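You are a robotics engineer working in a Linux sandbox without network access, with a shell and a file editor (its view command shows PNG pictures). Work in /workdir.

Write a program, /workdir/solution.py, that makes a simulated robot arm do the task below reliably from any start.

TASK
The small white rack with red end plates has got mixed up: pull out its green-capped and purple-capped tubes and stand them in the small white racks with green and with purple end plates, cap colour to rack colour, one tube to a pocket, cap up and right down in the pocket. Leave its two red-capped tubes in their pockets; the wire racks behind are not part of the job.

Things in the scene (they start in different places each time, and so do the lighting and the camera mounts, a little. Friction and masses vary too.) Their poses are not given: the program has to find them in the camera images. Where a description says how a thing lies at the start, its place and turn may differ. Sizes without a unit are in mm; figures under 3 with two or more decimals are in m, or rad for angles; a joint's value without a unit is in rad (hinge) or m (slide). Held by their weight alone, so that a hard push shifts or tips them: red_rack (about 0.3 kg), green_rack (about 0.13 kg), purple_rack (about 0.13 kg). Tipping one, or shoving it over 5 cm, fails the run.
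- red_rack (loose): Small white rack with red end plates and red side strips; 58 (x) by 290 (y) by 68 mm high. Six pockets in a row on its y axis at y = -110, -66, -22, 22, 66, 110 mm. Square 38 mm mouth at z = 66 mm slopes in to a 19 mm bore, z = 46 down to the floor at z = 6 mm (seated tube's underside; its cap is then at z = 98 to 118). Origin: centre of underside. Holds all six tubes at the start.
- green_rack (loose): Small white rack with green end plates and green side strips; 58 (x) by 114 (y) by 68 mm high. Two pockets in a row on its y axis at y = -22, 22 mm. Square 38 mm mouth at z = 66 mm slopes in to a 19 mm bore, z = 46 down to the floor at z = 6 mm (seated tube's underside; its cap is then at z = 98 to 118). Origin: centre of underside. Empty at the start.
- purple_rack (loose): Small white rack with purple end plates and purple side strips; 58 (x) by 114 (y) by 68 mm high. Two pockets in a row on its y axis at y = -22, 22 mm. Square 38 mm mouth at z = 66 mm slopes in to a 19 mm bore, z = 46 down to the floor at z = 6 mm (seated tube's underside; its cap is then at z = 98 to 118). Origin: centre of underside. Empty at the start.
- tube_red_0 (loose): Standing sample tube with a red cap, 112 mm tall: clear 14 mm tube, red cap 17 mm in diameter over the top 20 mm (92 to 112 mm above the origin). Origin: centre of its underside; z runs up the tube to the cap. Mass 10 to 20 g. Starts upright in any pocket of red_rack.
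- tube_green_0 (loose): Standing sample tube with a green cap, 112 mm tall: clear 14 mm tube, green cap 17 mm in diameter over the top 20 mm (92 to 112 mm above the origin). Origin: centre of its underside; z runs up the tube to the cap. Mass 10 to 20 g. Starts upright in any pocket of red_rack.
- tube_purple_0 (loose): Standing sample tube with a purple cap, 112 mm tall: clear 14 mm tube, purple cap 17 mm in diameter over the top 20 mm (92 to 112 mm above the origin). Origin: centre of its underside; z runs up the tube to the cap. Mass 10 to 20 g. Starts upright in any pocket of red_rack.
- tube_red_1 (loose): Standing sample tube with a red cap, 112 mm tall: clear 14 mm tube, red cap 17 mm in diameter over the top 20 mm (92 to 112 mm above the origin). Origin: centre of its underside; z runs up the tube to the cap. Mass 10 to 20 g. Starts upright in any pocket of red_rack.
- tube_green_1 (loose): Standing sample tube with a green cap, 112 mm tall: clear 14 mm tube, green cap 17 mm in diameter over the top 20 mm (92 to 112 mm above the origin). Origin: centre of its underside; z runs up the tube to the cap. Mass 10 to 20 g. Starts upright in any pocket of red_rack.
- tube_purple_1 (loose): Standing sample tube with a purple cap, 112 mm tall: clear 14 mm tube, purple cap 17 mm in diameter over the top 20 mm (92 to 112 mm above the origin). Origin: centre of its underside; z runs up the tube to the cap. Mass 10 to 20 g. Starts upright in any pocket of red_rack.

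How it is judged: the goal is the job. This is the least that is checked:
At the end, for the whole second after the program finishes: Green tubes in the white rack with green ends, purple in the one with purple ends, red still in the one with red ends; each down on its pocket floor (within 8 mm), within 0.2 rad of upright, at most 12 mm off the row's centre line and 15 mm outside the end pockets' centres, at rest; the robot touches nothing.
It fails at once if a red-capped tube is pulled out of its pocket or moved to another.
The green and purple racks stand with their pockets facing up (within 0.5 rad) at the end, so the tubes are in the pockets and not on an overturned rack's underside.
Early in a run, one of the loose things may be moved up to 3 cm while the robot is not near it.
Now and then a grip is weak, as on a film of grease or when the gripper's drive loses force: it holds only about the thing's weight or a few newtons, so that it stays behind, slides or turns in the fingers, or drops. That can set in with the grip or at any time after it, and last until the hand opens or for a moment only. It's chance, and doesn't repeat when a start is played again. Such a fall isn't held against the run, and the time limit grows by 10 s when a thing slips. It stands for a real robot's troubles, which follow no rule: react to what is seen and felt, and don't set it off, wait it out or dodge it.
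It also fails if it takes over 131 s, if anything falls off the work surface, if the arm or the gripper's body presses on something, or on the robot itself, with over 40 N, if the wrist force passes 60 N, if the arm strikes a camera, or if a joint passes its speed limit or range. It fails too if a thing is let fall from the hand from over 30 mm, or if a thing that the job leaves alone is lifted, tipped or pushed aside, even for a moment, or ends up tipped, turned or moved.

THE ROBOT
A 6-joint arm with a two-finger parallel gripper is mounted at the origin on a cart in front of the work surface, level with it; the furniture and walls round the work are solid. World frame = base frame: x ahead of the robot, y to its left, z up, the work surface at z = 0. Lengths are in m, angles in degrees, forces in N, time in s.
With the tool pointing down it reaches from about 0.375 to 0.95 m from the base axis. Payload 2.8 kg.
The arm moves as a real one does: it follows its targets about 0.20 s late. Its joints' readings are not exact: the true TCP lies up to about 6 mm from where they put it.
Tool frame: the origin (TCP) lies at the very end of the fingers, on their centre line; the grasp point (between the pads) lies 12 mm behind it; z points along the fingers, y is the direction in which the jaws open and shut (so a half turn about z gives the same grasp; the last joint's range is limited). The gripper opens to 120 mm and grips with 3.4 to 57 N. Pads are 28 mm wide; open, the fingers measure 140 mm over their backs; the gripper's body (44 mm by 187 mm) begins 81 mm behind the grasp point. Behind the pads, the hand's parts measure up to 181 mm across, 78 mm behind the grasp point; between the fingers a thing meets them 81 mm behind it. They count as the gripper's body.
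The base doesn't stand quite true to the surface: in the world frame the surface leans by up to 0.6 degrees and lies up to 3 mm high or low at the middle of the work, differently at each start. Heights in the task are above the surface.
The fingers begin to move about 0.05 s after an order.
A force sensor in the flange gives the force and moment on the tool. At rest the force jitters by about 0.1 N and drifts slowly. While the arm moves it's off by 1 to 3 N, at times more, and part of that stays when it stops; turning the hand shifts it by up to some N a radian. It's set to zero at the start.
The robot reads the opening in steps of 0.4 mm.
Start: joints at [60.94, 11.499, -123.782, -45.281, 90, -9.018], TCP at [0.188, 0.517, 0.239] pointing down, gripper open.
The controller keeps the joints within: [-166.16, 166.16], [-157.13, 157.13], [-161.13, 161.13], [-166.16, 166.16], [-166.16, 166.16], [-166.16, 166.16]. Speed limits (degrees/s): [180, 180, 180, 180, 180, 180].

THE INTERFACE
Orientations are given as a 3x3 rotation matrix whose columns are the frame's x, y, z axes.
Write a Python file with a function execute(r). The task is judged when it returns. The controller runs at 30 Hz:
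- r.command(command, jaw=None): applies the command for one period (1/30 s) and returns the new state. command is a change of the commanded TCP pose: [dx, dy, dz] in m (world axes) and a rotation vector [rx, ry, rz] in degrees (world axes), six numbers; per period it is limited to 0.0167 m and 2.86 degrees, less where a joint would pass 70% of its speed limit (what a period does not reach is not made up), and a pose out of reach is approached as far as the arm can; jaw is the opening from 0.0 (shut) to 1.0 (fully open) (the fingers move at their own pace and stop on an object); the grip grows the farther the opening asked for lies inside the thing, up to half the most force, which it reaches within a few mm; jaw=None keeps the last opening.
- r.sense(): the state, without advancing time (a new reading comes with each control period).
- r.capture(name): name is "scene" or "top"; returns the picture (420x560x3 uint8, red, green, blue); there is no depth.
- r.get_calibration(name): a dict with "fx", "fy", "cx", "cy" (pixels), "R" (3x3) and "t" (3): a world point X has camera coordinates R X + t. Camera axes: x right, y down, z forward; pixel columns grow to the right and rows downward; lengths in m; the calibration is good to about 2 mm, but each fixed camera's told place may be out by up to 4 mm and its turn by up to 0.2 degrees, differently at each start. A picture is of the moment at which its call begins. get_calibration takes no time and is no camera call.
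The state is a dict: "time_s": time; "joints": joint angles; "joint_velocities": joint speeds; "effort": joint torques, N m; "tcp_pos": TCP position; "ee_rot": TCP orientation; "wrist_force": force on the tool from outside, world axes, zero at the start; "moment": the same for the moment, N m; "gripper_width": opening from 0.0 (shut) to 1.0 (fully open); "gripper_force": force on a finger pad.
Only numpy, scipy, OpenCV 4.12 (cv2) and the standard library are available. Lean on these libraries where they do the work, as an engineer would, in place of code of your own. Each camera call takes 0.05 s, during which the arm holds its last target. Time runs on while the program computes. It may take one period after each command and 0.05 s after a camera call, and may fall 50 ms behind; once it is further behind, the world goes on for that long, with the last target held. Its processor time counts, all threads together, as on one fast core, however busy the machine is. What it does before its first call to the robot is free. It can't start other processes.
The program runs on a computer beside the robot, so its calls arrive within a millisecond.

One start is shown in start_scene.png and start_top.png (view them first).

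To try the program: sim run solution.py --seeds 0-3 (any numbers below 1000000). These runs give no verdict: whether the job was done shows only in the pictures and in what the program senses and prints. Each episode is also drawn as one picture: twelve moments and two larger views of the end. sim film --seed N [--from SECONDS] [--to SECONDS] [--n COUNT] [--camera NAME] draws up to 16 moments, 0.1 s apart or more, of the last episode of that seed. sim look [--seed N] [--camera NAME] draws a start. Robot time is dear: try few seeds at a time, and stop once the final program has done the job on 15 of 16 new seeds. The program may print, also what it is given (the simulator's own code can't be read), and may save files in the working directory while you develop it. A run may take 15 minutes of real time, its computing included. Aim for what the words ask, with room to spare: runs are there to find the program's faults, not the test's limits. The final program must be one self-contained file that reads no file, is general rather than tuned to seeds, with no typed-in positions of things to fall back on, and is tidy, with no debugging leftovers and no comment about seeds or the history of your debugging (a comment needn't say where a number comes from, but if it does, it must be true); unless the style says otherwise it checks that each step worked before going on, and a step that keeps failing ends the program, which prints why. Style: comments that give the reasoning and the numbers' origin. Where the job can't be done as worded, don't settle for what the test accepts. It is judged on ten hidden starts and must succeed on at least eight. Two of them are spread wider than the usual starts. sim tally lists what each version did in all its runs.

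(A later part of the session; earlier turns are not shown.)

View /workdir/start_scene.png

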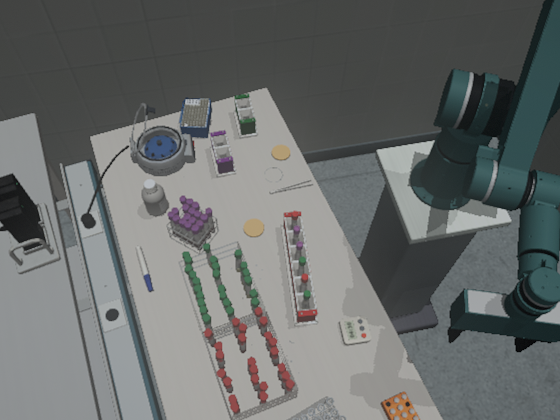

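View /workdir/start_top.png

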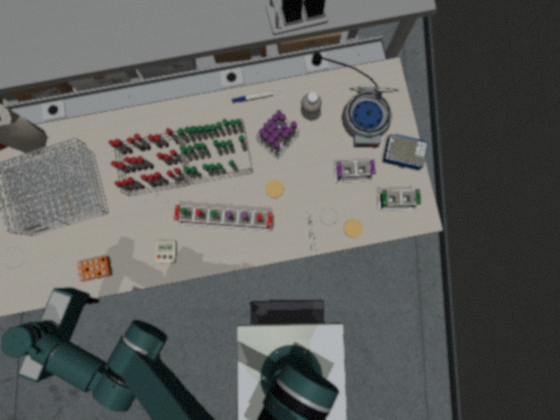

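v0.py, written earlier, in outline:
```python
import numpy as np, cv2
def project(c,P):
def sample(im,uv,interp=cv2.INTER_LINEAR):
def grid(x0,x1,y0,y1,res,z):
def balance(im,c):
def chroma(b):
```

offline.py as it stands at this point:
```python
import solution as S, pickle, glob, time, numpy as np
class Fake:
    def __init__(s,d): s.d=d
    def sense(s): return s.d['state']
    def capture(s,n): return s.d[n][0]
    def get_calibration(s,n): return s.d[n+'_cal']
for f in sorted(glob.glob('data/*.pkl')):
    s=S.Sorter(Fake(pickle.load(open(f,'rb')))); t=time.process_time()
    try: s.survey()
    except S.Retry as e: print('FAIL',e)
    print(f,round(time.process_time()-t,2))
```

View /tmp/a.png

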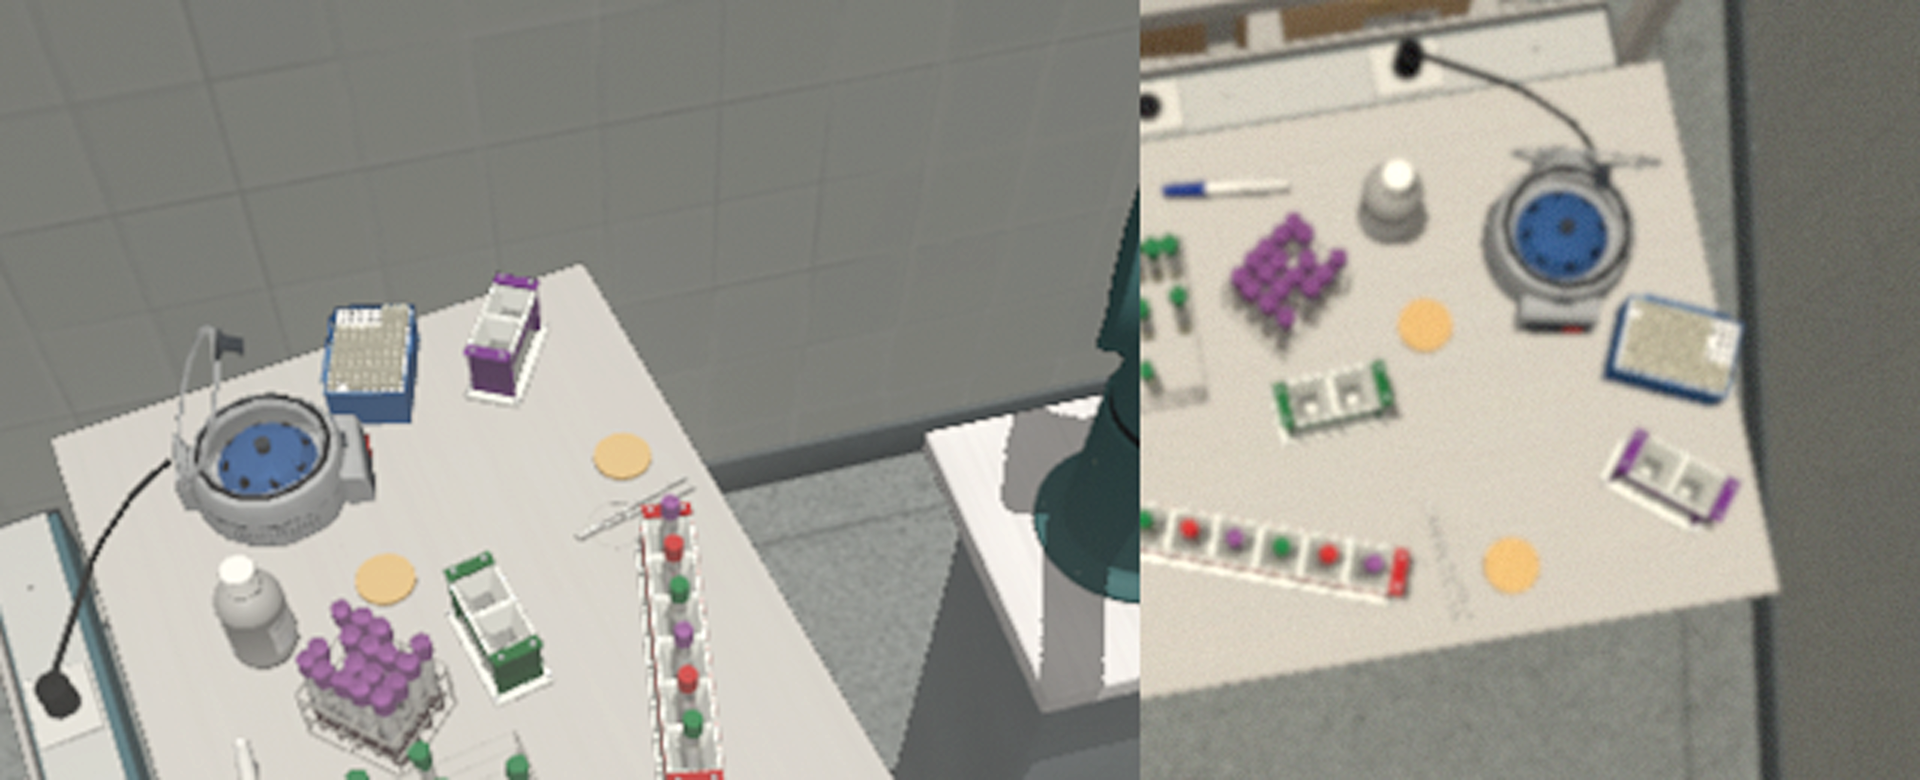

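```bash
cd /workdir; python3 - <<'E'
import pickle,numpy as np
from scipy.optimize import least_squares
from v0 import project
np.set_printoptions(suppress=True,precision=3)
d=pickle.load(open('data/00.pkl','rb')); S,T=d['scene_cal'],d['top_cal']
s=lambda u,v:np.array([60+u/3,v/3]); t=lambda u,v:np.array([240+(u-1140)/3,40+v/3])
for n,a,b in (('bottle',s(237,570),t(1398,173)),('rotor',s(263,443),t(1567,227)),('lid',s(230,343),t(1603,175)),('tips',s(412,306),t(1722,380)),('purple cap',s(420,645),t(1283,316)),('corner',s(582,264),t(1778,591)),('rimfront',s(330,440),t(1572,292))):
    o=least_squares(lambda p:np.r_[project(S,p)-a,project(T,p)-b],[.5,0,0]); print(n,o.x,o.fun)
# foot of the wall (top of skirting) as a line along x
def ray(c,uv): R=np.array(c['R']); return -R.T@c['t'],R.T@[(uv[0]-c['cx'])/c['fx'],(uv[1]-c['cy'])/c['fy'],1]
for a,b in ((s(720,463),t(1772,600)),(s(1090,375),t(1742,30))):
    (e1,r1),(e2,r2)=ray(S,a),ray(T,b); k=np.linalg.solve(np.c_[r1[1:],-r2[1:]],(e2-e1)[1:]); print('wall',e1+k[0]*r1,e2+k[1]*r2)
E
```

```text
bottle [ 0.817 -0.08   0.12 ] [-1.969 -0.626 -0.838  2.194]
rotor [ 0.782 -0.256  0.07 ] [-1.567 -0.504 -0.623  1.64 ]
lid [ 0.782 -0.257  0.207] [-1.848 -0.628 -0.7    1.902]
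tips [ 0.621 -0.405  0.062] [-3.807 -1.117 -1.444  3.631]
purple cap [0.677 0.031 0.112] [-1.369 -0.361 -0.63   1.508]
corner [ 0.423 -0.478 -0.005] [-1.565 -0.385 -0.599  1.394]
rimfront [ 0.722 -0.265  0.044] [-1.679 -0.509 -0.675  1.725]
wall [ 0.136 -0.802 -0.851] [ 0.473 -0.802 -0.851]
wall [-0.509 -0.78  -0.796] [ 1.455 -0.78  -0.796]
```

```bash
cd /workdir; cp solution.py v_first.py; cat > solution.py <<'E'
"""Sort the green- and purple-capped tubes from the red rack into the racks of their colour.

The told camera poses and the arm's readings can disagree by over a centimetre, and a
pocket's bore leaves a tube only 2.5 mm. So racks, caps, fingers and the held tube are all
measured in the scene camera's pictures, where most of those errors cancel, and the wrist
force guides the last millimetres. The top camera, which the wrist blocks during the work,
serves for surveys from the start pose.

A grip that feels weak or lets the tube slide is renewed with the tube back in its pocket.
A dropped tube is looked for, picked up with the hand tilted, and turned upright.

Lengths are in m, angles in rad, forces in N.
"""
import copy
import itertools
from collections import namedtuple

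import cv2
import numpy as np
from scipy.optimize import least_squares
from scipy.spatial import cKDTree
from scipy.spatial.transform import Rotation
from scipy.special import ndtr

X, Y, UP = np.eye(3)
DT = 1 / 30
COLOURS = ("red", "green", "purple")

# Sizes given in the task.
PITCH = 0.044
FLOOR_Z, BORE_TOP_Z, RACK_TOP_Z = 0.006, 0.046, 0.068
CAP_RADIUS, CAP_HALF = 0.0085, 0.010
CAP_UP = 0.102                      # tube's underside to the middle of its cap
CAP_Z = FLOOR_Z + CAP_UP
JAW_SPAN, PAD_HALF, PAD_DEPTH = 0.120, 0.014, 0.012

# Measured in the pictures: the liquid that marks a tube's lower end, and its colour by cap.
LIQUID_UP, LIQUID_HALF, LIQUID_RADIUS = 0.009, 0.008, 0.006
LIQUID = {"green": "yellow", "purple": "red"}

# Link lengths, from a fit of the reported TCP poses to the reported joint angles.
SHOULDER_Z, SIDE_OFFSET, UPPER_ARM, FOREARM, WRIST, TOOL = 0.3299, 0.0864, 0.4193, 0.369, 0.2, 0.24

GRASP_Z = 0.085     # fingertips 17 mm over the rack, the whole cap between the fingers
HOVER_Z = 0.148     # fingertips 30 mm over the caps, the cap in view below them
CARRY_Z = 0.245     # a tube held by the last of its cap would still pass over the others
SWING_Z = 0.28      # a held tube clears the others whichever way it points
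OPENING = 0.040     # 11 mm of room on each side of a cap
FIRM_GRIP = 15.0    # about half of the 28 N that a sound grip reads
MAX_SETBACKS = 6    # more would not fit into the time allowed


class Retry(Exception):
    """A step did not work; the scene has to be surveyed afresh."""


class GiveUp(Exception):
    """The job cannot be finished."""


class Tube(namedtuple("Tube", "colour cap axis")):
    """A tube: the centre of its cap and the unit vector from its underside to the cap."""

    def at(self, height):
        return self.cap - (CAP_UP - height) * self.axis

    def moved(self, pos, rot):
        return Tube(self.colour, pos + rot @ self.cap, rot @ self.axis)

    def relative_to(self, pos, rot):
        return Tube(self.colour, (self.cap - pos) @ rot, self.axis @ rot)

    def cap_solid(self):
        return cylinder(self.cap, self.axis, CAP_RADIUS, CAP_HALF)

    def liquid_solid(self):
        return cylinder(self.at(LIQUID_UP), self.axis, LIQUID_RADIUS, LIQUID_HALF)


# ---------------------------------------------------------------- geometry

def unit(v):
    return v / np.linalg.norm(v)


def turn(rotation_vector):
    return Rotation.from_rotvec(rotation_vector).as_matrix()


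def rotvec(matrix):
    return Rotation.from_matrix(matrix).as_rotvec()


def righting(axis):
    """The smallest rotation that turns an axis upright."""
    return Rotation.align_vectors(UP, axis)[0].as_matrix()


def box(xs, ys, zs):
    """All combinations of the coordinates: a box's corners, or a lattice that fills it."""
    return np.stack(np.meshgrid(xs, ys, zs, indexing="ij"), axis=-1).reshape(-1, 3).astype(float)


def plane(xs, ys, z):
    return box(xs, ys, [z]).reshape(len(xs), len(ys), 3)


def cylinder(centre, axis, radius, half):
    u = unit(np.cross(axis, np.eye(3)[np.argmin(np.abs(axis))]))
    t = np.linspace(0, 2 * np.pi, 12, endpoint=False)[:, None]
    ring = centre + radius * (np.cos(t) * u + np.sin(t) * np.cross(axis, u))
    return np.vstack([ring - half * axis, ring + half * axis])


def hand_solids(pos, rot, width):
    """The two fingers' lower 60 mm (sizes fitted to their outlines in the pictures), then
    the finger carriages and the gripper's body, both a little enlarged."""
    inner = width / 2 + 0.001
    parts = [np.vstack([box((-0.013, 0.013), (s * inner, s * (inner + 0.008)), [0]),
                        box((-0.017, 0.017), (s * inner, s * (inner + 0.009)), [-0.06])])
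             for s in (-1, 1)]
    parts += [box((-0.020, 0.020), (-0.060, 0.060), (-0.070, -0.09)),
              box((-0.024, 0.024), (-0.096, 0.096), (-0.088, -0.17))]
    return [part @ rot.T + pos for part in parts]


def tool_rotation(q):
    """The tool's orientation at joint angles q."""
    flange = Rotation.from_euler("ZYZ", [q[0], q[1] - q[2] + q[3], q[4]]).as_matrix()
    return flange @ turn(-q[5] * Y) @ np.array([[0.0, -1, 0], [0, 0, -1], [1, 0, 0]])


def joint_angles(pos, rot):
    """Joint angles for a tool pose, with elbow and wrist bent as at the start."""
    centre = pos - TOOL * rot[:, 2]
    q1 = np.arctan2(centre[1], centre[0]) - np.arcsin(SIDE_OFFSET / np.hypot(*centre[:2]))
    tool, centre = rot[:, 2] @ turn(q1 * UP), centre @ turn(q1 * UP)
    q5, pitch = np.arccos(-tool[1]), np.arctan2(-tool[2], tool[0])
    out, up = centre[0] - WRIST * np.sin(pitch), centre[2] - WRIST * np.cos(pitch) - SHOULDER_Z
    bend = np.arccos(np.clip((out**2 + up**2 - UPPER_ARM**2 - FOREARM**2) / (2 * UPPER_ARM * FOREARM), -1, 1))
    q2 = np.arctan2(out, up) - np.arctan2(FOREARM * np.sin(bend), UPPER_ARM + FOREARM * np.cos(bend))
    q = np.array([q1, q2, -bend, pitch - q2 - bend, q5, 0.0])
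    q[5] = rotvec(tool_rotation(q).T @ rot)[2]
    return q


# ---------------------------------------------------------------- pictures

class View:
    """One picture with its calibration, split into maps of the colours that matter."""

    def __init__(self, robot, name, white=None):
        cal = robot.get_calibration(name)
        self.rot = np.array(cal["R"])
        self.eye = -self.rot.T @ np.array(cal["t"])
        self.focal = np.array([cal["fx"], cal["fy"]])
        self.centre = np.array([cal["cx"], cal["cy"]])
        self.blur = 0.5 if name == "scene" else 1.0     # softness of edges, in pixels
        picture = robot.capture(name).astype(np.float32)
        if white is None:   # bare bench fills most of the area in front of the robot
            bench = plane(np.arange(0.42, 0.7, 0.01), np.arange(-0.35, 0.4, 0.01), 0.0)
            white = np.median(self.sample(picture, bench), axis=(0, 1))
        self.white = white
        r, g, b = cv2.split(picture / white)
        self.value = np.maximum(np.maximum(r, g), b)    # 1 on the lit bench
        # Dividing by brightness keeps a colour's strength about the same in shadow.
        # Caps and plates come out at 0.2 or more, grey things under 0.03.
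        self.maps = {colour: np.maximum(excess, 0) / (self.value + 0.1) for colour, excess in (
            ("red", r - g - 2 * np.abs(g - b)), ("green", g - np.maximum(r, b)),
            ("purple", np.minimum(r, b) - g), ("yellow", np.minimum(r, g) - b - np.abs(r - g)),
            ("blue", b - np.maximum(r, g)))}

    def displaced(self, shift):
        """The same picture with the camera's place corrected."""
        view = copy.copy(self)
        view.eye = self.eye + shift
        return view

    def project(self, points):
        q = (points - self.eye) @ self.rot.T
        return self.focal * q[..., :2] / q[..., 2:] + self.centre

    def sample(self, image, points):
        """An image's values at a two-dimensional array of world points."""
        uv = self.project(points).astype(np.float32)
        return cv2.remap(image, uv[..., 0], uv[..., 1], cv2.INTER_LINEAR)

    def across(self, point):
        """Two unit vectors square to the line of sight: the directions this camera measures."""
        ray = unit(point - self.eye)
        side = unit(np.cross(ray, UP))
        return np.array([side, np.cross(ray, side)])

    def at_height(self, point, z):
        """The point at height z on the line of sight through `point`."""
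        return self.eye + (point - self.eye) * (z - self.eye[2]) / (point[2] - self.eye[2])

    def mask(self, solids, grow=0):
        """The pixels that convex solids cover, grown by some pixels."""
        out = np.zeros(self.value.shape, np.uint8)
        for solid in solids:
            cv2.fillConvexPoly(out, cv2.convexHull(np.round(self.project(solid)).astype(np.int32)), 1)
        return cv2.dilate(out, cv2.getStructuringElement(cv2.MORPH_ELLIPSE, (2 * grow + 1,) * 2)) > 0

    def layers(self, solids, pixels):
        """How much of each pixel each convex solid fills; earlier solids hide later ones."""
        columns, left = [], 1.0
        for solid in solids:
            uv = self.project(solid)
            hull = uv[cv2.convexHull(uv.astype(np.float32), returnPoints=False)[:, 0]]
            edges = np.roll(hull, -1, axis=0) - hull
            normals = edges[:, ::-1] * [-1, 1] / (np.linalg.norm(edges, axis=1)[:, None] + 1e-9)
            cover = ndtr((pixels @ normals.T - (hull * normals).sum(1)).min(1) / self.blur)
            columns.append(cover * left)
            left = left * (1 - cover)
        return np.stack(columns, axis=1)

    def fit(self, image, model, starts, hidden=(), least=0.1, scale=0.002):
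        """Fit the outline of model(x), a list of solids, to a colour map.

        The best of `starts` is refined, on the pixels near it that no `hidden` solid covers.
        Each solid gets its own colour strength, of at least `least`. Returns x and the share
        of those pixels' colour that the model explains (0 if it is out of view).
        """
        starts = np.array(starts, float)
        visible = ~self.mask(hidden)

        def misfit(solids):
            v, u = np.nonzero(self.mask(solids, 3) & visible)
            pixels, seen = np.column_stack([u, v]).astype(float), image[v, u].astype(float)

            def residual(x):
                parts = self.layers(model(x), pixels)
                return parts @ np.maximum(np.linalg.lstsq(parts, seen, rcond=1e-3)[0], least) - seen
            return residual, seen

        residual, seen = misfit([solid for x in starts for solid in model(x)])
        if len(seen) < 20:
            return starts[0], 0.0
        x = min(starts, key=lambda x: np.sum(residual(x) ** 2))
        for _ in range(2):
            if np.sum(self.mask(model(x)) & visible) < 10:
                return x, 0.0
            residual, seen = misfit(model(x))
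            best = least_squares(lambda d: residual(x + d * scale), np.zeros(len(x)),
                                 ftol=1e-3, xtol=1e-2, max_nfev=12)
            x = x + best.x * scale
        return x, max(0.0, 1 - (2 * best.cost + 1e-6) / (seen @ seen + 1e-6))

    def locate(self, image, solids, reach, hidden=(), least=0.1):
        """How far from where they are expected some solids appear, and the fit's quality."""
        axes = self.across(np.vstack(solids).mean(0))
        steps = np.arange(-reach, reach + 1e-6, 0.004)
        x, quality = self.fit(image, lambda x: [solid + x @ axes for solid in solids],
                              list(itertools.product(steps, steps)), hidden, least)
        return x @ axes, quality if np.abs(x).max() < reach + 0.003 else 0.0


class Rack:
    """A rack's pose (x, y, yaw), and the colour of the cap in each pocket (or None)."""

    def __init__(self, colour, count):
        self.colour = colour
        self.offsets = (np.arange(count) - (count - 1) / 2) * PITCH
        self.end = count * PITCH / 2        # where the end plates begin
        self.pose = None
        self.tubes = [None] * count

    def place(self, points, pose=None):
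        x, y, yaw = self.pose if pose is None else pose
        return np.asarray(points, float) @ turn(yaw * UP).T + [x, y, 0]

    def local(self, point):
        return (point - self.place([0, 0, 0])) @ turn(self.pose[2] * UP)

    def pocket(self, index, z):
        return self.place([0, self.offsets[index], z])

    def caps(self):
        """The room that the caps take up, allowing for some lean."""
        return [cylinder(self.pocket(i, CAP_Z), UP, 0.012, 0.012) for i, tube in enumerate(self.tubes) if tube]

    def plates(self, eye, pose=None):
        """The coloured parts in plain view (sizes fitted to the pictures): the end plates'
        wider tops, and the outer face of the plate at the camera's end."""
        parts = [box((-0.0225, 0.0225), (s * self.end, s * (self.end + 0.0115)), (z, RACK_TOP_Z))
                 for s, z in ((1, 0.064), (-1, 0.066))]
        if self.local(eye)[1] > self.end:
            parts.append(box((-0.021, 0.021), (self.end, self.end + 0.005), (0.008, 0.066)))
        return [self.place(part, pose) for part in parts]

    def outline(self):
        return self.place(box((-0.024, 0.024), (-self.end - 0.012, self.end + 0.012), (0, RACK_TOP_Z)))

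    def filling(self):
        """Points 6 mm or less apart that fill the rack and its tubes."""
        length = self.end + 0.013
        parts = [box(np.linspace(-0.023, 0.023, 9), np.arange(-length, length + 0.003, 0.006),
                     np.linspace(0.002, RACK_TOP_Z, 12)),
                 box((-0.029, 0.029), np.arange(-length, length, 0.006), [FLOOR_Z])]
        across = np.linspace(-CAP_RADIUS, CAP_RADIUS, 4)
        parts += [box(across, across + y, np.linspace(RACK_TOP_Z, CAP_Z + CAP_HALF, 10))
                  for y, tube in zip(self.offsets, self.tubes) if tube]
        return self.place(np.vstack(parts))

    def search(self, views):
        """Find the pair of end plates roughly: two coloured bars with no colour round them.

        The views are resampled onto the plane of the plates' tops, where only things at
        that height coincide. Tubes in the wire racks fail the empty surround.
        """
        step = 0.003
        if self.pose is None:       # the whole bench within the arm's reach
            xs, ys = np.arange(0.27, 0.85, step), np.arange(-0.6, 0.66, step)
            yaws = np.radians(np.arange(-88, 90, 4))
        else:                       # a rack may have been nudged, by 3 cm at most
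            span = np.arange(-self.end - 0.08, self.end + 0.08, step)
            xs, ys = self.pose[0] + span, self.pose[1] + span
            yaws = self.pose[2] + np.radians(np.arange(-20, 21, 4))
        points = plane(xs, ys, RACK_TOP_Z)
        seen = np.min([cv2.dilate(np.minimum(view.sample(view.maps[self.colour], points) / 0.15, 1),
                                  np.ones((3, 3))) for view in views], axis=0)
        middle = self.end + 0.006
        n = int((middle + 0.04) / step)
        cells = plane(*[np.arange(-n, n + 1) * step] * 2, 0.0)
        best, pose = -np.inf, None
        for yaw in yaws:
            x, y, _ = np.abs(cells @ turn(yaw * UP)).transpose(2, 0, 1)
            bars = (x < 0.022) & (np.abs(y - middle) < 0.005)
            surround = ((x < 0.04) & (y < middle + 0.025) & ~((x < 0.015) & (y < middle))
                        & ~((x < 0.029) & (np.abs(y - middle) < 0.012)))
            kernel = bars / bars.sum() - 2 * surround / surround.sum()
            score = cv2.filter2D(seen, -1, kernel.astype(np.float32), borderType=cv2.BORDER_CONSTANT)
            i, j = np.unravel_index(score.argmax(), score.shape)
            if score[i, j] > best:
                best, pose = score[i, j], np.array([xs[i], ys[j], yaw])
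        print("   search", self.colour, round(best, 2))  # DEV
        if best < 0.4:      # racks in full view scored over 0.7
            raise Retry(f"the {self.colour} rack is not to be seen")
        self.pose = pose

    def refine(self, view, hidden=(), reach=0.012):
        """Fit the pose to the end plates and, on the long rack, to its row of caps."""
        image, hidden, offsets = view.maps[self.colour], list(hidden), []
        if self.colour == "red":    # its far plate can be hidden behind a cap
            image = sum(view.maps[colour] for colour in COLOURS)
            offsets = [y for y, tube in zip(self.offsets, self.tubes) if tube]
        else:                       # tubes set down by the robot may lean
            hidden += self.caps()
        if not offsets and self.colour == "red":
            image = view.maps["red"]

        def model(pose):
            return ([cylinder(self.place([0, y, CAP_Z], pose), UP, CAP_RADIUS, CAP_HALF) for y in offsets]
                    + self.plates(view.eye, pose))

        steps = np.arange(-reach, reach + 1e-6, 0.006)
        scale = np.array([1, 1, 1 / self.end]) * 0.002
        pose, _ = view.fit(image, model, [self.pose + d for d in box(steps, steps, [0])], hidden, scale=scale)
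        # Once the rack is placed, the coloured side strip facing the camera can be left out.
        side = np.sign(self.local(view.eye)[0])
        strip = box((side * 0.024, side * 0.03), (-self.end, self.end - 0.01), (0.005, 0.058))
        pose, quality = view.fit(image, model, [pose], hidden + [self.place(strip, pose)], scale=scale)
        print("   rack", self.colour, np.round(pose, 4), round(quality, 2))  # DEV
        if quality < 0.65:          # clean fits gave over 0.8
            raise Retry(f"the {self.colour} rack is not where it was, or is hidden")
        self.pose = pose

    def read_pockets(self, views):
        """Note for each pocket the colour that all views show at a seated cap's height."""
        lean = np.linspace(-0.009, 0.009, 7)
        scores = np.ones((len(COLOURS), len(self.offsets), len(lean) ** 2))
        points = np.array([self.place(box(lean, lean + y, [CAP_Z])) for y in self.offsets])
        for view in views:
            for score, colour in zip(scores, COLOURS):
                valid = ~view.mask(self.plates(view.eye)[:2] if colour == self.colour else [])
                coloured = cv2.blur(((view.maps[colour] > 0.1) & valid).astype(np.float32), (5, 5))
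                share = coloured / np.maximum(cv2.blur(valid.astype(np.float32), (5, 5)), 0.5)
                np.minimum(score, view.sample(share, points), out=score)
        best = scores.max(axis=2).T
        print("     pockets", self.colour, np.round(best.max(1), 2))  # DEV
        self.tubes = [COLOURS[s.argmax()] if s.max() > 0.45 else None for s in best]


def find_stray(colour, views, first_views, racks):
    """Find a tube outside the pockets by the colour that was not there at the first survey."""
    known = [solid for rack in racks for solid in rack.caps()]
    caps, liquids, bodies = [], [], []
    for view, first in zip(views, first_views):
        for images, name in ((caps, colour), (liquids, LIQUID[colour])):
            hidden = known + [rack.outline() for rack in racks if rack.colour == name]
            new = view.maps[name] - cv2.dilate(first.maps[name], np.ones((3, 3)))
            images.append(np.maximum(new, 0) * ~view.mask(hidden, 1))
        bodies.append(np.abs(cv2.blur(view.value - first.value, (3, 3))))

    def evidence(images, points, full):
        return sum(np.minimum(view.sample(cv2.blur(image, (3, 3)), points) / full, 1)
                   for view, image in zip(views, images))

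    # A rack may hide the cap from one camera; the lowest place that fits is then taken.
    best, cap = 0.0, None
    for z in np.arange(CAP_RADIUS, 0.17, 0.01):
        points = plane(np.arange(0.28, 0.85, 0.003), np.arange(-0.5, 0.6, 0.003), z)
        score = cv2.blur(evidence(caps, points, 0.2), (3, 3)) - (0.15 + z) * (z > CAP_RADIUS)
        if score.max() > best:
            best, cap = score.max(), points.reshape(-1, 3)[score.argmax()]
    print("   stray cap", cap, round(best, 2))  # DEV
    if best < 0.5:
        raise Retry(f"a {colour} tube is not to be seen")

    # The axis leads from the cap, along a changed strip of picture, to the liquid.
    azimuth, slope = box(np.radians(np.arange(0, 360, 3)), np.radians(np.arange(-40, 86, 5)), [0]).T[:2]
    axes = np.column_stack([np.cos(slope) * np.cos(azimuth), np.cos(slope) * np.sin(azimuth), np.sin(slope)])
    axes = axes[cap[2] - CAP_UP * axes[:, 2] > -0.002]
    points = cap - axes[:, None] * np.linspace(0.02, CAP_UP - LIQUID_UP, 12)[:, None]
    score = evidence(liquids, points[:, -1:], 0.12)[:, 0] + evidence(bodies, points, 0.2).mean(1)
    if cap[2] < 0.02:
        score += 0.3 * (axes[:, 2] == 0)
    tube = Tube(colour, cap, axes[score.argmax()])
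    print("   stray axis", np.round(tube.axis, 2), round(score.max(), 2))  # DEV

    def refined(point, solid, images):
        """Where the lines of sight meet; on the bench, one line of sight is enough."""
        on_bench = point[2] < 0.02
        rows, values = [UP * (1.0 if on_bench else 0.1), 0.02 * X, 0.02 * Y], [0.0, 0.0, 0.0]
        if on_bench:
            values[0] = CAP_RADIUS - point[2]
        for view, image, weight in zip(views, images, (1.0, 0.5)):
            shift, quality = view.locate(image, [solid], 0.008, least=0.05)
            print("     ", np.round(shift * 1000, 1), round(quality, 2))  # DEV
            if quality > 0.6:
                rows += list(weight * view.across(point))
                values += list(weight * view.across(point) @ shift)
        return point + np.linalg.lstsq(np.array(rows), np.array(values), rcond=None)[0]

    cap = refined(tube.cap, tube.cap_solid(), caps)
    return Tube(colour, cap, unit(cap - refined(tube.at(LIQUID_UP), tube.liquid_solid(), liquids)))


class Room:
    """What the hand must keep clear of when it leaves its usual upright poses."""

    def __init__(self, racks, first_views):
        # Clutter is wherever both cameras saw strong colour: other tubes' caps, blue boxes.
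        xs, ys = np.arange(0.3, 0.9, 0.008), np.arange(-0.55, 0.65, 0.008)
        points = box(np.arange(0.03, 0.13, 0.008), xs, ys)[:, [1, 2, 0]].reshape(-1, len(ys), 3)
        coloured = np.min([view.sample(sum(view.maps[c] for c in COLOURS + ("blue",)), points)
                           for view in first_views], axis=0) > 0.12
        clutter = points[coloured]
        for rack in racks:      # a rack's own colours are dropped; it is filled in as it is now
            x, y, _ = np.abs(rack.local(clutter)).T
            clutter = clutter[(x > 0.06) | (y > rack.end + 0.05)]
        self.tree = cKDTree(np.vstack([clutter] + [rack.filling() for rack in racks]))
        backs = (-OPENING / 2 - 0.010, -OPENING / 2, OPENING / 2, OPENING / 2 + 0.010)
        self.hand = np.vstack([
            box((-PAD_HALF, 0, PAD_HALF), backs, np.linspace(-0.08, 0, 9)),
            box((-0.022, 0, 0.022), np.linspace(-0.094, 0.094, 17), [-0.09]),
            box((-0.022, 0.022), np.linspace(-0.094, 0.094, 17), (-0.105, -0.12, -0.14, -0.16))])

    def clearance(self, pos, rot):
        """Free space round the open hand and the wrist, up to 30 mm; 0 if the arm cannot
        hold this pose well inside its joint ranges and clear of itself."""
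        q = joint_angles(pos, rot)
        if not (0.3 < -q[2] < 2.65 and abs(q[3]) < 2.0 and 0.5 < q[4] < 2.64 and abs(q[5]) < 2.75):
            return 0.0
        link = turn(q[0] * UP) @ turn((q[1] - q[2] + q[3]) * Y) @ UP
        wrist = pos - TOOL * rot[:, 2] - np.linspace(0, WRIST, 9)[:, None] * link
        hand = self.tree.query(self.hand @ rot.T + pos, distance_upper_bound=0.03)[0].min()
        # The wrist's housings are up to 50 mm in radius.
        arm = min(self.tree.query(wrist, distance_upper_bound=0.08)[0].min(), wrist[:, 2].min() - 0.05) - 0.05
        return min(hand, arm, 0.03)


def grasp_pose(tube, height, angle, flip):
    """Hand pose for gripping a stray tube `height` above its underside, with the jaws level
    and the fingers `angle` off the tube's axis. Also says if the fingertips meet the bench."""
    side = unit(np.cross(UP, tube.axis))
    fingers = turn(-angle * side) @ -tube.axis
    rot = np.column_stack([np.cross(flip * side, fingers), flip * side, fingers])
    point = tube.at(height)
    corner = -PAD_HALF * np.sign(rot[2, 0]) * rot[:, 0]     # the pads' lowest
    pos = point + PAD_DEPTH * fingers
    if pos[2] + corner[2] > 0.008:
        return pos, rot, False
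    # On the bench a tilted pad reaches the tube only with that corner, so it goes beside it.
    pos = point - corner * min(1, 2 * abs(rot[2, 0]))
    return np.r_[pos[:2], -corner[2]], rot, True


# ---------------------------------------------------------------- arm

class Arm:
    """Smooth, force-guarded motion. `pos` and `rot` are the commanded pose."""

    def __init__(self, robot):
        self.robot = robot
        self.state = robot.sense()
        self.pos, self.rot = self.state["tcp_pos"], self.state["ee_rot"]
        self.home = (self.pos, self.rot)
        self.jaw = None
        self.held = None    # the tube in the hand, in the tool frame

    @property
    def width(self):
        return self.state["gripper_width"] * JAW_SPAN

    @property
    def firm(self):
        return self.state["gripper_force"] > FIRM_GRIP

    def step(self, pos, rot):
        change = np.r_[pos - self.pos, np.degrees(rotvec(rot @ self.rot.T))]
        self.state = self.robot.command(change, self.jaw)
        self.pos, self.rot = pos, rot

    def check_hold(self):
        if self.held and self.width < 0.010:    # narrower than any part of a tube
            self.held = None
            raise Retry("the tube slipped out of the fingers")

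    def wait(self, seconds):
        """Hold still; returns the mean wrist force."""
        forces = []
        for _ in range(round(seconds / DT)):
            self.step(self.pos, self.rot)
            forces.append(self.state["wrist_force"])
        return np.mean(forces, axis=0)

    def move(self, pos, rot=None, speed=0.45, limit=12.0, settle=True):
        """Go along a straight line with this peak speed; back off on meeting a force."""
        rot = self.rot if rot is None else rot
        pos0, rot0, force0 = self.pos, self.rot, self.state["wrist_force"]
        spin, length = rotvec(rot @ rot0.T), np.linalg.norm(pos - pos0)
        q0, q1 = joint_angles(pos0, rot0), joint_angles(pos, rot)

        def orientation(share):
            if np.linalg.norm(spin) > 0.3:      # turning as the joints would keeps them in range
                return tool_rotation(q0 + share * (q1 - q0))
            return turn(share * spin) @ rot0

        angle = 8 * max(np.linalg.norm(rotvec(orientation((k + 1) / 8) @ orientation(k / 8).T)) for k in range(8))
        # A half cosine peaks at pi/2 of its mean speed. The turn stays under 1.3 rad/s
        # (the controller allows 1.5) and the acceleration under 1.2 m/s2.
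        seconds = np.pi / 2 * max(length / speed, angle / 1.3, np.sqrt(length / 0.6), 0.1)
        count = int(np.ceil(seconds / DT))
        shares = list(0.5 - 0.5 * np.cos(np.pi * np.arange(1, count + 1) / count))
        path = [(pos0, rot0)]
        for share in shares + [1.0] * (11 if settle else 0):    # 0.37 s outlasts the arm's lag
            path.append((pos0 + share * (pos - pos0), orientation(share)))
            self.step(*path[-1])
            if np.linalg.norm(self.state["wrist_force"] - force0) > limit + 3 * angle:
                for pose in path[-3:-24:-2]:
                    self.step(*pose)
                self.wait(0.3)
                raise Retry("the hand met something on its way")
        self.check_hold()
        if settle:      # at rest and free, the reading shows any part of a command not carried out
            self.pos, self.rot = self.state["tcp_pos"], self.state["ee_rot"]

    def go(self, pos, rot, **options):
        """Move, then take up what is left of the way."""
        self.move(pos, rot, **options)
        if np.linalg.norm(self.pos - pos) > 0.002 or np.linalg.norm(rotvec(rot @ self.rot.T)) > 0.01:
            self.move(pos, rot, **options)
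        if np.linalg.norm(self.pos - pos) > 0.006:
            raise Retry("the arm cannot reach its target")

    def rise(self, z, speed=0.3, **options):
        if self.pos[2] < z:
            self.move(np.r_[self.pos[:2], z], speed=speed, **options)

    def open(self):
        self.held, self.jaw = None, OPENING / JAW_SPAN
        self.wait(0.35)

    def grip(self, tube):
        """Close on a tube, given in the tool frame; take a new hold if the grip feels weak."""
        for _ in range(3):
            self.jaw = 0.0
            self.wait(0.45)
            if not 0.011 < self.width < 0.021:
                raise Retry("there is no tube between the fingers")
            if self.firm:   # the jaws centre the tube and lay it flat against the pads
                self.held = Tube(tube.colour, tube.cap * [1, 0, 1], unit(tube.axis * [1, 0, 1]))
                return
            print("the grip feels weak: taking a new hold")
            self.open()
        raise Retry("the grip stays weak")

    def feel_down(self, distance, beyond, speeds):
        """Go down onto a floor expected `distance` below, and at most `beyond` further.

        speeds(left) gives the speed with that much way left. The hand gives way sideways to
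        the push of a pocket's sloping mouth. Returns the way left at a firm stop, or None.
        """
        force0 = self.wait(0.15)
        end = self.state["tcp_pos"][2] - distance
        force, lowest, stalled, stop = np.zeros(3), np.inf, 0, None
        for _ in range(round(8 / DT)):
            force += 0.6 * (self.state["wrist_force"] - force0 - force)
            z = self.state["tcp_pos"][2]
            lowest, stalled = (z, 0) if z < lowest - 0.001 else (lowest, stalled + 1)
            touching = force[2] > 2.5       # slow motion disturbs the sensor by about 1 N
            if (touching and z - end < beyond) or stalled > 30:
                stop = z - end
                break
            if self.pos[2] < end - beyond:
                break
            # The arm yields 1 mm per 4 N or so, and the command runs ahead of it.
            target = max(self.pos[2], z - 0.001) if touching else self.pos[2] - speeds(self.pos[2] - end) * DT
            aside = force[:2] * max(1 - 1.2 / (np.linalg.norm(force[:2]) + 1e-9), 0) * 0.003 * DT
            self.step(np.r_[self.pos[:2] + aside, target], self.rot)
            self.check_hold()
        if stop is not None:    # take the load off at once
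            self.step(np.r_[self.pos[:2], end + stop + 0.001], self.rot)
        self.wait(0.25)
        print("   felt", None if stop is None else round(stop * 1000, 1), np.round(self.state["wrist_force"] - force0, 1))  # DEV
        return stop

    def touch_bench(self, pos, rot):
        """Bring the fingertips, which would touch the bench at `pos`, down to 1 mm over it."""
        # 14 mm covers the bench's height and lean and the arm's own error together.
        self.go(pos + 0.014 * UP, rot, speed=0.1, limit=6.0)
        if self.feel_down(0.014, 0.014, lambda left: 0.014) is None:
            raise Retry("the bench is not felt where it should be")


# ---------------------------------------------------------------- the job

class Sorter:
    def __init__(self, robot):
        self.robot = robot
        self.arm = Arm(robot)
        self.racks = {"red": Rack("red", 6), "green": Rack("green", 2), "purple": Rack("purple", 2)}
        self.first = {name: View(robot, name) for name in ("scene", "top")}
        self.views = None           # the last survey's pictures
        self.offset = np.zeros(3)   # where the scene camera shows the hand, less its reading

    def say(self, text):
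        print(f"{self.arm.state['time_s']:5.1f} s: {text}")

    # ------------------------------------------------------------ looking

    def look(self, name="scene"):
        return View(self.robot, name, self.first[name].white)

    def hand(self):
        """The TCP's position as the scene camera sees it, and its orientation."""
        return self.arm.state["tcp_pos"] + self.offset, self.arm.state["ee_rot"]

    def hand_solids(self):
        return hand_solids(*self.hand(), self.arm.width)

    def rack_colours(self, view, colour):
        """The parts of the racks, caps included, that could be taken for a cap of this colour."""
        return (self.racks[colour].plates(view.eye)
                + [cap for rack in self.racks.values()
                   for cap, c in zip(rack.caps(), filter(None, rack.tubes)) if c == colour])

    def survey(self):
        """From the start pose, where the arm hides nothing, find the racks and their tubes."""
        scene, top = self.look(), self.look("top")
        shifts = []
        for rack in self.racks.values():
            rack.search([scene, top])
            if rack.colour == "red":
                rack.tubes = [None] * len(rack.offsets)
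            rack.refine(top)
            top_pose = rack.pose
            rack.read_pockets([top])
            rack.refine(scene)
            # The rack shows by how much the cameras disagree; with that taken out, only
            # a cap at a seated tube's height is over a pocket in both pictures.
            shifts.append(np.r_[(rack.pose - top_pose)[:2], 0])
            rack.read_pockets([scene, top.displaced(shifts[-1])])
        self.views = [scene, top.displaced(np.mean(shifts, axis=0))]
        self.say(", ".join(f"{rack.colour} rack {rack.tubes}" for rack in self.racks.values()))

    def sight_fingers(self):
        """Take a picture and update the hand's offset from the black fingers' outline."""
        view, solids = self.look(), self.hand_solids()
        near = view.mask(solids[:2], 5) & ~view.mask(solids[2:], 2)
        if near.any():
            # The fingers are the darkest thing there, 0.25 or more under shadows and the wall.
            dark = np.clip((np.percentile(view.value[near], 8) + 0.25 - view.value) / 0.17, 0, 1)
            shift, quality = view.locate(dark, solids[:2], 0.012, solids[2:], least=0.9)
            print("   fingers", np.round((self.offset + shift) * 1000, 1), round(quality, 2))  # DEV
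            # Camera and arm errors together stay under 18 mm.
            if quality > 0.7 and np.linalg.norm(self.offset + shift) < 0.018:
                self.offset = self.offset + shift
        return view

    def sight_slide(self, view):
        """Measure by its cap how far the held tube has slid along its axis, and note it."""
        held = self.arm.held
        tube = held.moved(*self.hand())
        (slide,), quality = view.fit(
            view.maps[tube.colour], lambda x: [tube.cap_solid() + x[0] * tube.axis],
            np.arange(-0.036, 0.03, 0.004)[:, None], self.hand_solids() + self.rack_colours(view, tube.colour))
        print("   slide", round(slide * 1000, 1), round(quality, 2))  # DEV
        if quality < 0.6 or abs(slide) < 0.005:     # the measurement scatters by up to 5 mm
            return 0.0
        self.arm.held = held._replace(cap=held.cap + slide * held.axis)
        return slide

    def sight_swing(self, view):
        """Measure by its liquid how the held tube has turned between the pads, and note it."""
        held, (pos, rot) = self.arm.held, self.hand()

        def swung(x):
            return held._replace(axis=unit(turn(x[0] * Y) @ held.axis + x[1] * Y))

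        name = LIQUID[held.colour]
        hidden = self.hand_solids() + (self.rack_colours(view, name) if name in self.racks else [])
        x, quality = view.fit(view.maps[name], lambda x: [swung(x).moved(pos, rot).liquid_solid()],
                              box(np.arange(-0.48, 0.5, 0.04), [0], [0])[:, :2],
                              hidden + self.rack_colours(view, held.colour), least=0.06, scale=0.02)
        print("   swing", np.round(x, 3), round(quality, 2))  # DEV
        if quality > 0.65 and abs(x[1]) < 0.05:     # the pads allow no turn the other way
            self.arm.held = swung(x)

    # ------------------------------------------------------------ tubes in pockets

    def facing(self, rack, index):
        """Upright hand orientation for a pocket: jaws across the row, clear of the neighbours,
        but turned by up to 15 degrees so that the scene camera sees between the fingers."""
        to_eye = self.first["scene"].eye - rack.pocket(index, 0)
        yaw = np.clip(np.arctan2(-to_eye[0], to_eye[1]), rack.pose[2] - 0.26, rack.pose[2] + 0.26)
        return turn(yaw * UP) @ np.column_stack([Y, X, -UP])

    def pick(self, rack, index):
        """Draw a tube from its pocket. If the grip lets it slide, put it back and start anew."""
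        arm = self.arm
        tube, rot = Tube(rack.tubes[index], rack.pocket(index, CAP_Z), UP), self.facing(rack, index)
        self.say(f"taking a {tube.colour} tube from pocket {index} of the {rack.colour} rack")
        arm.jaw = OPENING / JAW_SPAN
        arm.move(np.r_[tube.cap[:2], HOVER_Z + 0.04] - self.offset, rot, speed=0.55, settle=False)
        for _ in range(3):
            arm.move(np.r_[tube.cap[:2], HOVER_Z] - self.offset, rot)
            view = self.sight_fingers()
            shift, quality = view.locate(view.maps[tube.colour], [tube.cap_solid()], 0.008, self.hand_solids())
            print("   cap", np.round(shift * 1000, 1), round(quality, 2))  # DEV
            if quality < 0.6:
                raise Retry("the cap is not where it was")
            cap = view.at_height(tube.cap + shift, CAP_Z)
            arm.move(np.r_[cap[:2], HOVER_Z - 0.012] - self.offset, rot, settle=False)
            arm.go(np.r_[cap[:2], GRASP_Z] - self.offset, rot, speed=0.08, limit=6.0)
            arm.grip(tube._replace(cap=cap).relative_to(*self.hand()))
            rack.tubes[index], seated = None, arm.pos
            # Rising fast, the arm strays 5 mm inward, which would drag the rack by its bore.
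            arm.rise(seated[2] + 0.046, speed=0.06, settle=False)
            slide = 0.0
            if arm.firm:
                arm.rise(CARRY_Z)
                slide = self.sight_slide(self.sight_fingers())
                if arm.firm and slide > -0.008:
                    return
            self.say("the grip is weak or the tube has slid: putting it back for a new hold")
            arm.move(seated + (0.066 - slide) * UP, speed=0.15, limit=6.0)
            self.seat(rack, index)
        raise Retry("the tube cannot be held")

    def seat(self, rack, index):
        """Lower the held tube from over a pocket to its floor and let go, if it gets there."""
        arm = self.arm

        def height():
            return arm.held.moved(*self.hand()).at(0)[2] - FLOOR_Z

        def speeds(left):   # the arm runs on for 0.2 s, so it goes slowly where a touch may come
            return 0.012 if left < 0.007 else 0.05 if left < BORE_TOP_Z - FLOOR_Z - 0.006 else 0.028

        # 10 mm lower than expected, the fingertips are still over the rack.
        stop = arm.feel_down(height(), 0.010, speeds)
        if stop is None or stop > 0.010:    # no floor where expected: has the tube slid?
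            self.sight_slide(self.look())
            if height() > 0.015:
                raise Retry("the tube does not go down into its pocket")
        rack.tubes[index] = arm.held.colour
        arm.open()

    def upright(self, rack, index):
        """The hand orientation that holds the tube upright over a pocket."""
        held, facing = self.arm.held, self.facing(rack, index)
        if -held.axis[2] > np.cos(0.06):    # within half the lean that the bore allows
            return facing
        room, cap = self.room(), rack.pocket(index, CAP_Z)
        best, choice = 0.0, None
        for yaw in np.radians(np.arange(-180, 180, 15)):
            rot = turn(yaw * UP) @ righting(facing @ held.axis) @ facing
            clear = min(room.clearance(cap + dz * UP - rot @ held.cap, rot) for dz in (0, 0.14))
            # Fingers that point toward the scene camera leave the tube in its view.
            merit = min(clear, 0.008) / 0.008 * (2 + rot[1, 2] + 0.3 * abs(rot[:, 1] @ facing[:, 1]) + 0.01 * np.cos(yaw))
            if merit > best:
                best, choice = merit, rot
        if choice is None:
            raise Retry("there is no room to hold the tube upright over its pocket")
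        return choice

    def stand(self):
        """Carry the held tube to a free pocket of its rack, seat it and let go."""
        arm = self.arm
        rack = self.racks[arm.held.colour]
        # The pocket nearer the scene camera comes first: a cap in the other hides an end plate.
        index = 1 if rack.tubes[1] is None else 0

        def over_pocket(z, rot):
            """Where the TCP must read for the tube's underside to be at height z."""
            return rack.pocket(index, z) - rot @ arm.held.at(0) - self.offset

        rot = self.upright(rack, index)
        arm.move(over_pocket(CARRY_Z - GRASP_Z + FLOOR_Z, rot), rot, speed=0.4)
        view = self.sight_fingers()
        self.sight_slide(view)
        own = [arm.held.moved(*self.hand()).cap_solid()]
        rack.refine(view, self.hand_solids() + own, reach=0.036)    # it may have been nudged
        for _ in range(3):
            arm.move(over_pocket(RACK_TOP_Z + 0.016, rot), rot, speed=0.2, limit=6.0)
            view = self.sight_fingers()
            self.sight_slide(view)
            self.sight_swing(view)
            if (rot @ arm.held.axis)[2] > np.cos(0.07):
                break
            rot = righting(rot @ arm.held.axis) @ rot
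        arm.move(over_pocket(RACK_TOP_Z + 0.006, rot), rot, speed=0.1, limit=6.0, settle=False)
        arm.wait(0.2)
        self.seat(rack, index)
        arm.rise(CARRY_Z - 0.02)

    # ------------------------------------------------------------ dropped tubes

    def room(self):
        return Room(self.racks.values(), self.first.values())

    def best_grasp(self, room, tube, heights, angles):
        """Of these grasps on a stray tube, the first with ample room, else the roomiest."""
        best, choice = 0.005, None
        for angle, height, flip in itertools.product(np.radians(angles), heights, (1, -1)):
            pos, rot, _ = grasp_pose(tube, height, angle, flip)
            if -rot[2, 2] > np.cos(0.82):   # tilted further, the gripper's body nears the bench
                clear = min(room.clearance(pos, rot), room.clearance(np.r_[pos[:2], SWING_Z], rot), 0.012)
                if clear > best:
                    best, choice = clear, (height, angle, flip)
        return choice

    def standing_grasp(self, room, tube):
        """A grasp on the cap from which the tube can be turned upright: the hand then leans
        by as much as the fingers are off the axis, and up to 52 degrees it clears the caps."""
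        return self.best_grasp(room, tube, [CAP_UP], (0, 15, 30, 45, 52))

    def clear_place(self, room, tube, grasp):
        """The nearest place on bare bench where the tube can be laid for a standing grasp."""
        top = self.views[1]
        bare = ((top.value > 0.75) & (sum(top.maps.values()) < 0.08)).astype(np.float32)
        middles = box(np.arange(0.42, 0.68, 0.025), np.arange(-0.35, 0.4, 0.025), [CAP_RADIUS])
        around = box(*[np.linspace(-0.06, 0.06, 9)] * 2, [-CAP_RADIUS])
        middles = middles[top.sample(bare, middles[:, None] + around).mean(1) > 0.93]
        for middle in middles[np.argsort(np.linalg.norm(middles - tube.at(0.056), axis=1))]:
            for axis in (-Y, Y, X):
                laid = Tube(tube.colour, middle + (CAP_UP - 0.056) * axis, axis)
                if (room.tree.query([laid.at(h) for h in (0, 0.056, 0.112)])[0].min() > 0.04
                        and room.clearance(*grasp_pose(laid, *grasp)[:2]) > 0.015
                        and self.standing_grasp(room, laid)):
                    return laid
        return None

    def fetch(self, colour):
        """Pick up a dropped tube, or first move it to where it can be picked up to stand."""
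        arm, room = self.arm, self.room()
        tube = find_stray(colour, self.views, self.first.values(), self.racks.values())
        self.say(f"a {colour} tube lies at {np.round(tube.cap, 3)}, pointing {np.round(tube.axis, 2)}")
        grasp, laid = self.standing_grasp(room, tube), None
        if grasp is None:
            grasp = self.best_grasp(room, tube, (0.056, 0.075, 0.037, CAP_UP, 0.018), (90, 75, 105, 60, 120, 135))
            for flip in (1, -1) if grasp else ():   # the last joint's range may allow only one
                grasp = grasp[:2] + (flip,)
                if room.clearance(*grasp_pose(tube, *grasp)[:2]) > 0:
                    laid = self.clear_place(room, tube, grasp)
                if laid:
                    break
            else:
                raise GiveUp(f"the hand cannot get at the dropped {colour} tube")
        print("   grasp", grasp, laid)  # DEV
        pos, rot, on_bench = grasp_pose(tube, *grasp)
        arm.jaw = OPENING / JAW_SPAN
        arm.move(np.r_[pos[:2], SWING_Z] - self.offset, rot, speed=0.55, settle=False)
        arm.move(pos + 0.05 * UP - self.offset, rot, speed=0.2, limit=8.0)
        self.sight_fingers()
        if on_bench:
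            arm.touch_bench(pos - self.offset, rot)
            # The touch gives the hand's true height over the bench.
            arm.grip(tube.relative_to(np.r_[self.hand()[0][:2], pos[2] + 0.001], rot))
        else:
            arm.go(pos - self.offset, rot, speed=0.05, limit=6.0)
            arm.grip(tube.relative_to(*self.hand()))
        arm.rise(arm.pos[2] + 0.03, speed=0.08, settle=False)
        arm.rise(SWING_Z, settle=False)
        if laid:
            self.say("laying it down where the hand has room")
            pos, rot, _ = grasp_pose(laid, *grasp)
            arm.move(np.r_[pos[:2], SWING_Z - 0.08] - self.offset, rot, settle=False)
            arm.move(pos + 0.04 * UP - self.offset, rot, speed=0.25, settle=False)
            arm.touch_bench(pos - self.offset, rot)
            arm.open()

    # ------------------------------------------------------------ order of work

    def misplaced(self):
        return [(rack, i) for rack in self.racks.values() for i, tube in enumerate(rack.tubes)
                if tube not in (None, "red", rack.colour)]

    def missing(self):
        seen = [tube for rack in self.racks.values() for tube in rack.tubes]
        return [colour for colour in ("green", "purple") if seen.count(colour) < 2]

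    def park(self):
        """Go back to the start pose. A held tube is first drawn slowly out of any pocket."""
        arm = self.arm
        if not arm.held and arm.jaw == 0:
            arm.open()
        if arm.pos[2] < HOVER_Z:
            arm.rise(HOVER_Z, speed=0.06 if arm.held else 0.15, settle=False)
        arm.rise(CARRY_Z - 0.03, settle=False)
        arm.move(*arm.home, speed=0.6)

    def work(self):
        """Survey, then do what there is to do. Returns whether the survey found the job done."""
        self.survey()
        if self.arm.held:
            self.stand()
        elif self.missing():    # a dropped tube comes first, as it may lie in the way
            self.fetch(self.missing()[0])
            if not self.arm.held:
                return False
            self.stand()
        elif not self.misplaced():
            return True
        while self.misplaced():
            rack, index = self.misplaced()[0]
            if self.arm.jaw is not None and self.arm.pos[1] < self.arm.home[0][1] - 0.1:
                rack.refine(self.look(), self.hand_solids())
            self.pick(rack, index)
            self.stand()
        return False

    def run(self):
        setbacks = 0
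        for _ in range(2 * MAX_SETBACKS):
            try:
                if self.work():
                    self.say("all four tubes stand in the racks of their colour")
                    return
            except Retry as why:
                setbacks += 1
                self.say(why)
                if setbacks == MAX_SETBACKS:
                    raise GiveUp(f"too many setbacks, the last: {why}")
            try:
                self.park()
            except Retry as why:
                self.say(why)
                self.park()
        raise GiveUp("the tubes keep turning up out of place")


def execute(r):
    try:
        Sorter(r).run()
    except (GiveUp, Retry) as why:
        print("stopped:", why)
E
OMP_NUM_THREADS=1 python3 offline.py > off.log; head -18 off.log; grep -E " s: |FAIL|data|pockets" off.log | tail -32;  grep "  rack" off.log | awk '{print $2,$NF}' | sort | awk '{a[$1]=a[$1]" "$2} END{for(k in a)print k,a[k]}'; grep -c FAIL off.log
python3 - <<'E'
import solution as S,pickle,numpy as np
log,_,_=pickle.load(open('exp1.pkl','rb'))
print(max(np.abs(np.degrees(S.joint_angles(l['tcp_pos'],l['ee_rot']))-l['joints']).max() for l in log))
t=S.Tube('green',np.array([.5,0,.0085]),-S.Y)
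for a in (45,90,120): print(S.grasp_pose(t,.102,np.radians(a),1))
E
```

```text
   search red 0.75
   rack red [ 0.4642  0.0526 -0.1798] 0.93
     pockets red [0.96 1.   0.98 0.91 1.   0.97]
   rack red [ 0.4551  0.0528 -0.1773] 0.93
     pockets red [0.96 1.   0.97 0.91 1.   0.96]
   search green 0.92
   rack green [ 0.6154 -0.0206  0.2228] 0.9
     pockets green [0.04 0.  ]
   rack green [ 0.6071 -0.0188  0.2248] 0.9
     pockets green [0.04 0.  ]
   search purple 0.93
   rack purple [ 0.5354 -0.3584 -0.4947] 0.93
     pockets purple [0. 0.]
   rack purple [ 0.5272 -0.3556 -0.4947] 0.94
     pockets purple [0. 0.]
  0.2 s: red rack ['purple', 'red', 'green', 'purple', 'red', 'green'], green rack [None, None], purple rack [None, None]
data/00.pkl 0.93
   search red 0.86
     pockets red [0.93 0.97 1.   1.   0.96 0.97]
     pockets red [0.93 0.97 1.   1.   0.96 0.97]
     pockets green [0. 0.]
     pockets green [0. 0.]
     pockets purple [0. 0.]
     pockets purple [0. 0.]
  0.2 s: red rack ['purple', 'green', 'red', 'red', 'purple', 'green'], green rack [None, None], purple rack [None, None]
data/14.pkl 0.81
     pockets red [0.97 0.98 1.   1.   0.85 0.99]
     pockets red [0.96 0.99 1.   1.   0.86 0.98]
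     pockets green [0. 0.]
     pockets green [0. 0.]
     pockets purple [0.18 0.  ]
     pockets purple [0. 0.]
  0.2 s: red rack ['green', 'purple', 'red', 'red', 'green', 'purple'], green rack [None, None], purple rack [None, None]
data/15.pkl 0.83
     pockets red [0.97 0.99 1.   1.   0.97 1.  ]
     pockets red [0.97 0.98 1.   1.   0.97 1.  ]
     pockets green [0. 0.]
     pockets green [0. 0.]
     pockets purple [0. 0.]
     pockets purple [0. 0.]
  0.2 s: red rack ['purple', 'purple', 'green', 'red', 'green', 'red'], green rack [None, None], purple rack [None, None]
data/16.pkl 0.82
     pockets red [1.   0.96 1.   0.99 0.99 0.96]
     pockets red [0.92 0.96 0.99 0.99 0.96 0.98]
     pockets green [0. 0.]
     pockets green [0. 0.]
     pockets purple [0. 0.]
     pockets purple [0. 0.]
  0.2 s: red rack ['red', 'green', 'purple', 'red', 'green', 'purple'], green rack [None, None], purple rack [None, None]
data/17.pkl 0.82
purple  0.87 0.9 0.9 0.91 0.92 0.92 0.92 0.93 0.93 0.93 0.93 0.93 0.93 0.93 0.93 0.93 0.93 0.93 0.93 0.94 0.94 0.94 0.94 0.94 0.94 0.94 0.94 0.94 0.95 0.95 0.95 0.95 0.95 0.95 0.96 0.96
red  0.79 0.81 0.81 0.85 0.89 0.89 0.91 0.91 0.92 0.92 0.92 0.92 0.92 0.92 0.92 0.93 0.93 0.93 0.93 0.93 0.93 0.94 0.94 0.94 0.94 0.94 0.94 0.94 0.95 0.95 0.95 0.95 0.95 0.95 0.96 0.96
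green  0.83 0.84 0.86 0.88 0.88 0.89 0.89 0.89 0.9 0.9 0.9 0.9 0.9 0.9 0.91 0.91 0.91 0.91 0.91 0.91 0.92 0.92 0.92 0.92 0.92 0.92 0.92 0.92 0.93 0.93 0.93 0.93 0.94 0.94 0.95 0.95
0
0.035523041469858185
(array([0.5       , 0.00989949, 0.00989949]), array([[-0.        ,  1.        ,  0.        ],
       [ 0.70710678,  0.        ,  0.70710678],
       [ 0.70710678,  0.        , -0.70710678]]), True)
(array([5.00000000e-01, 6.21724894e-18, 3.10862447e-18]), array([[-0.00000000e+00,  1.00000000e+00,  0.00000000e+00],
       [ 1.00000000e+00,  0.00000000e+00,  2.22044605e-16],
       [ 2.22044605e-16,  0.00000000e+00, -1.00000000e+00]]), True)
(array([ 0.5       , -0.01212436,  0.007     ]), array([[ 0.       ,  1.       ,  0.       ],
       [ 0.8660254,  0.       , -0.5      ],
       [-0.5      ,  0.       , -0.8660254]]), True)
```

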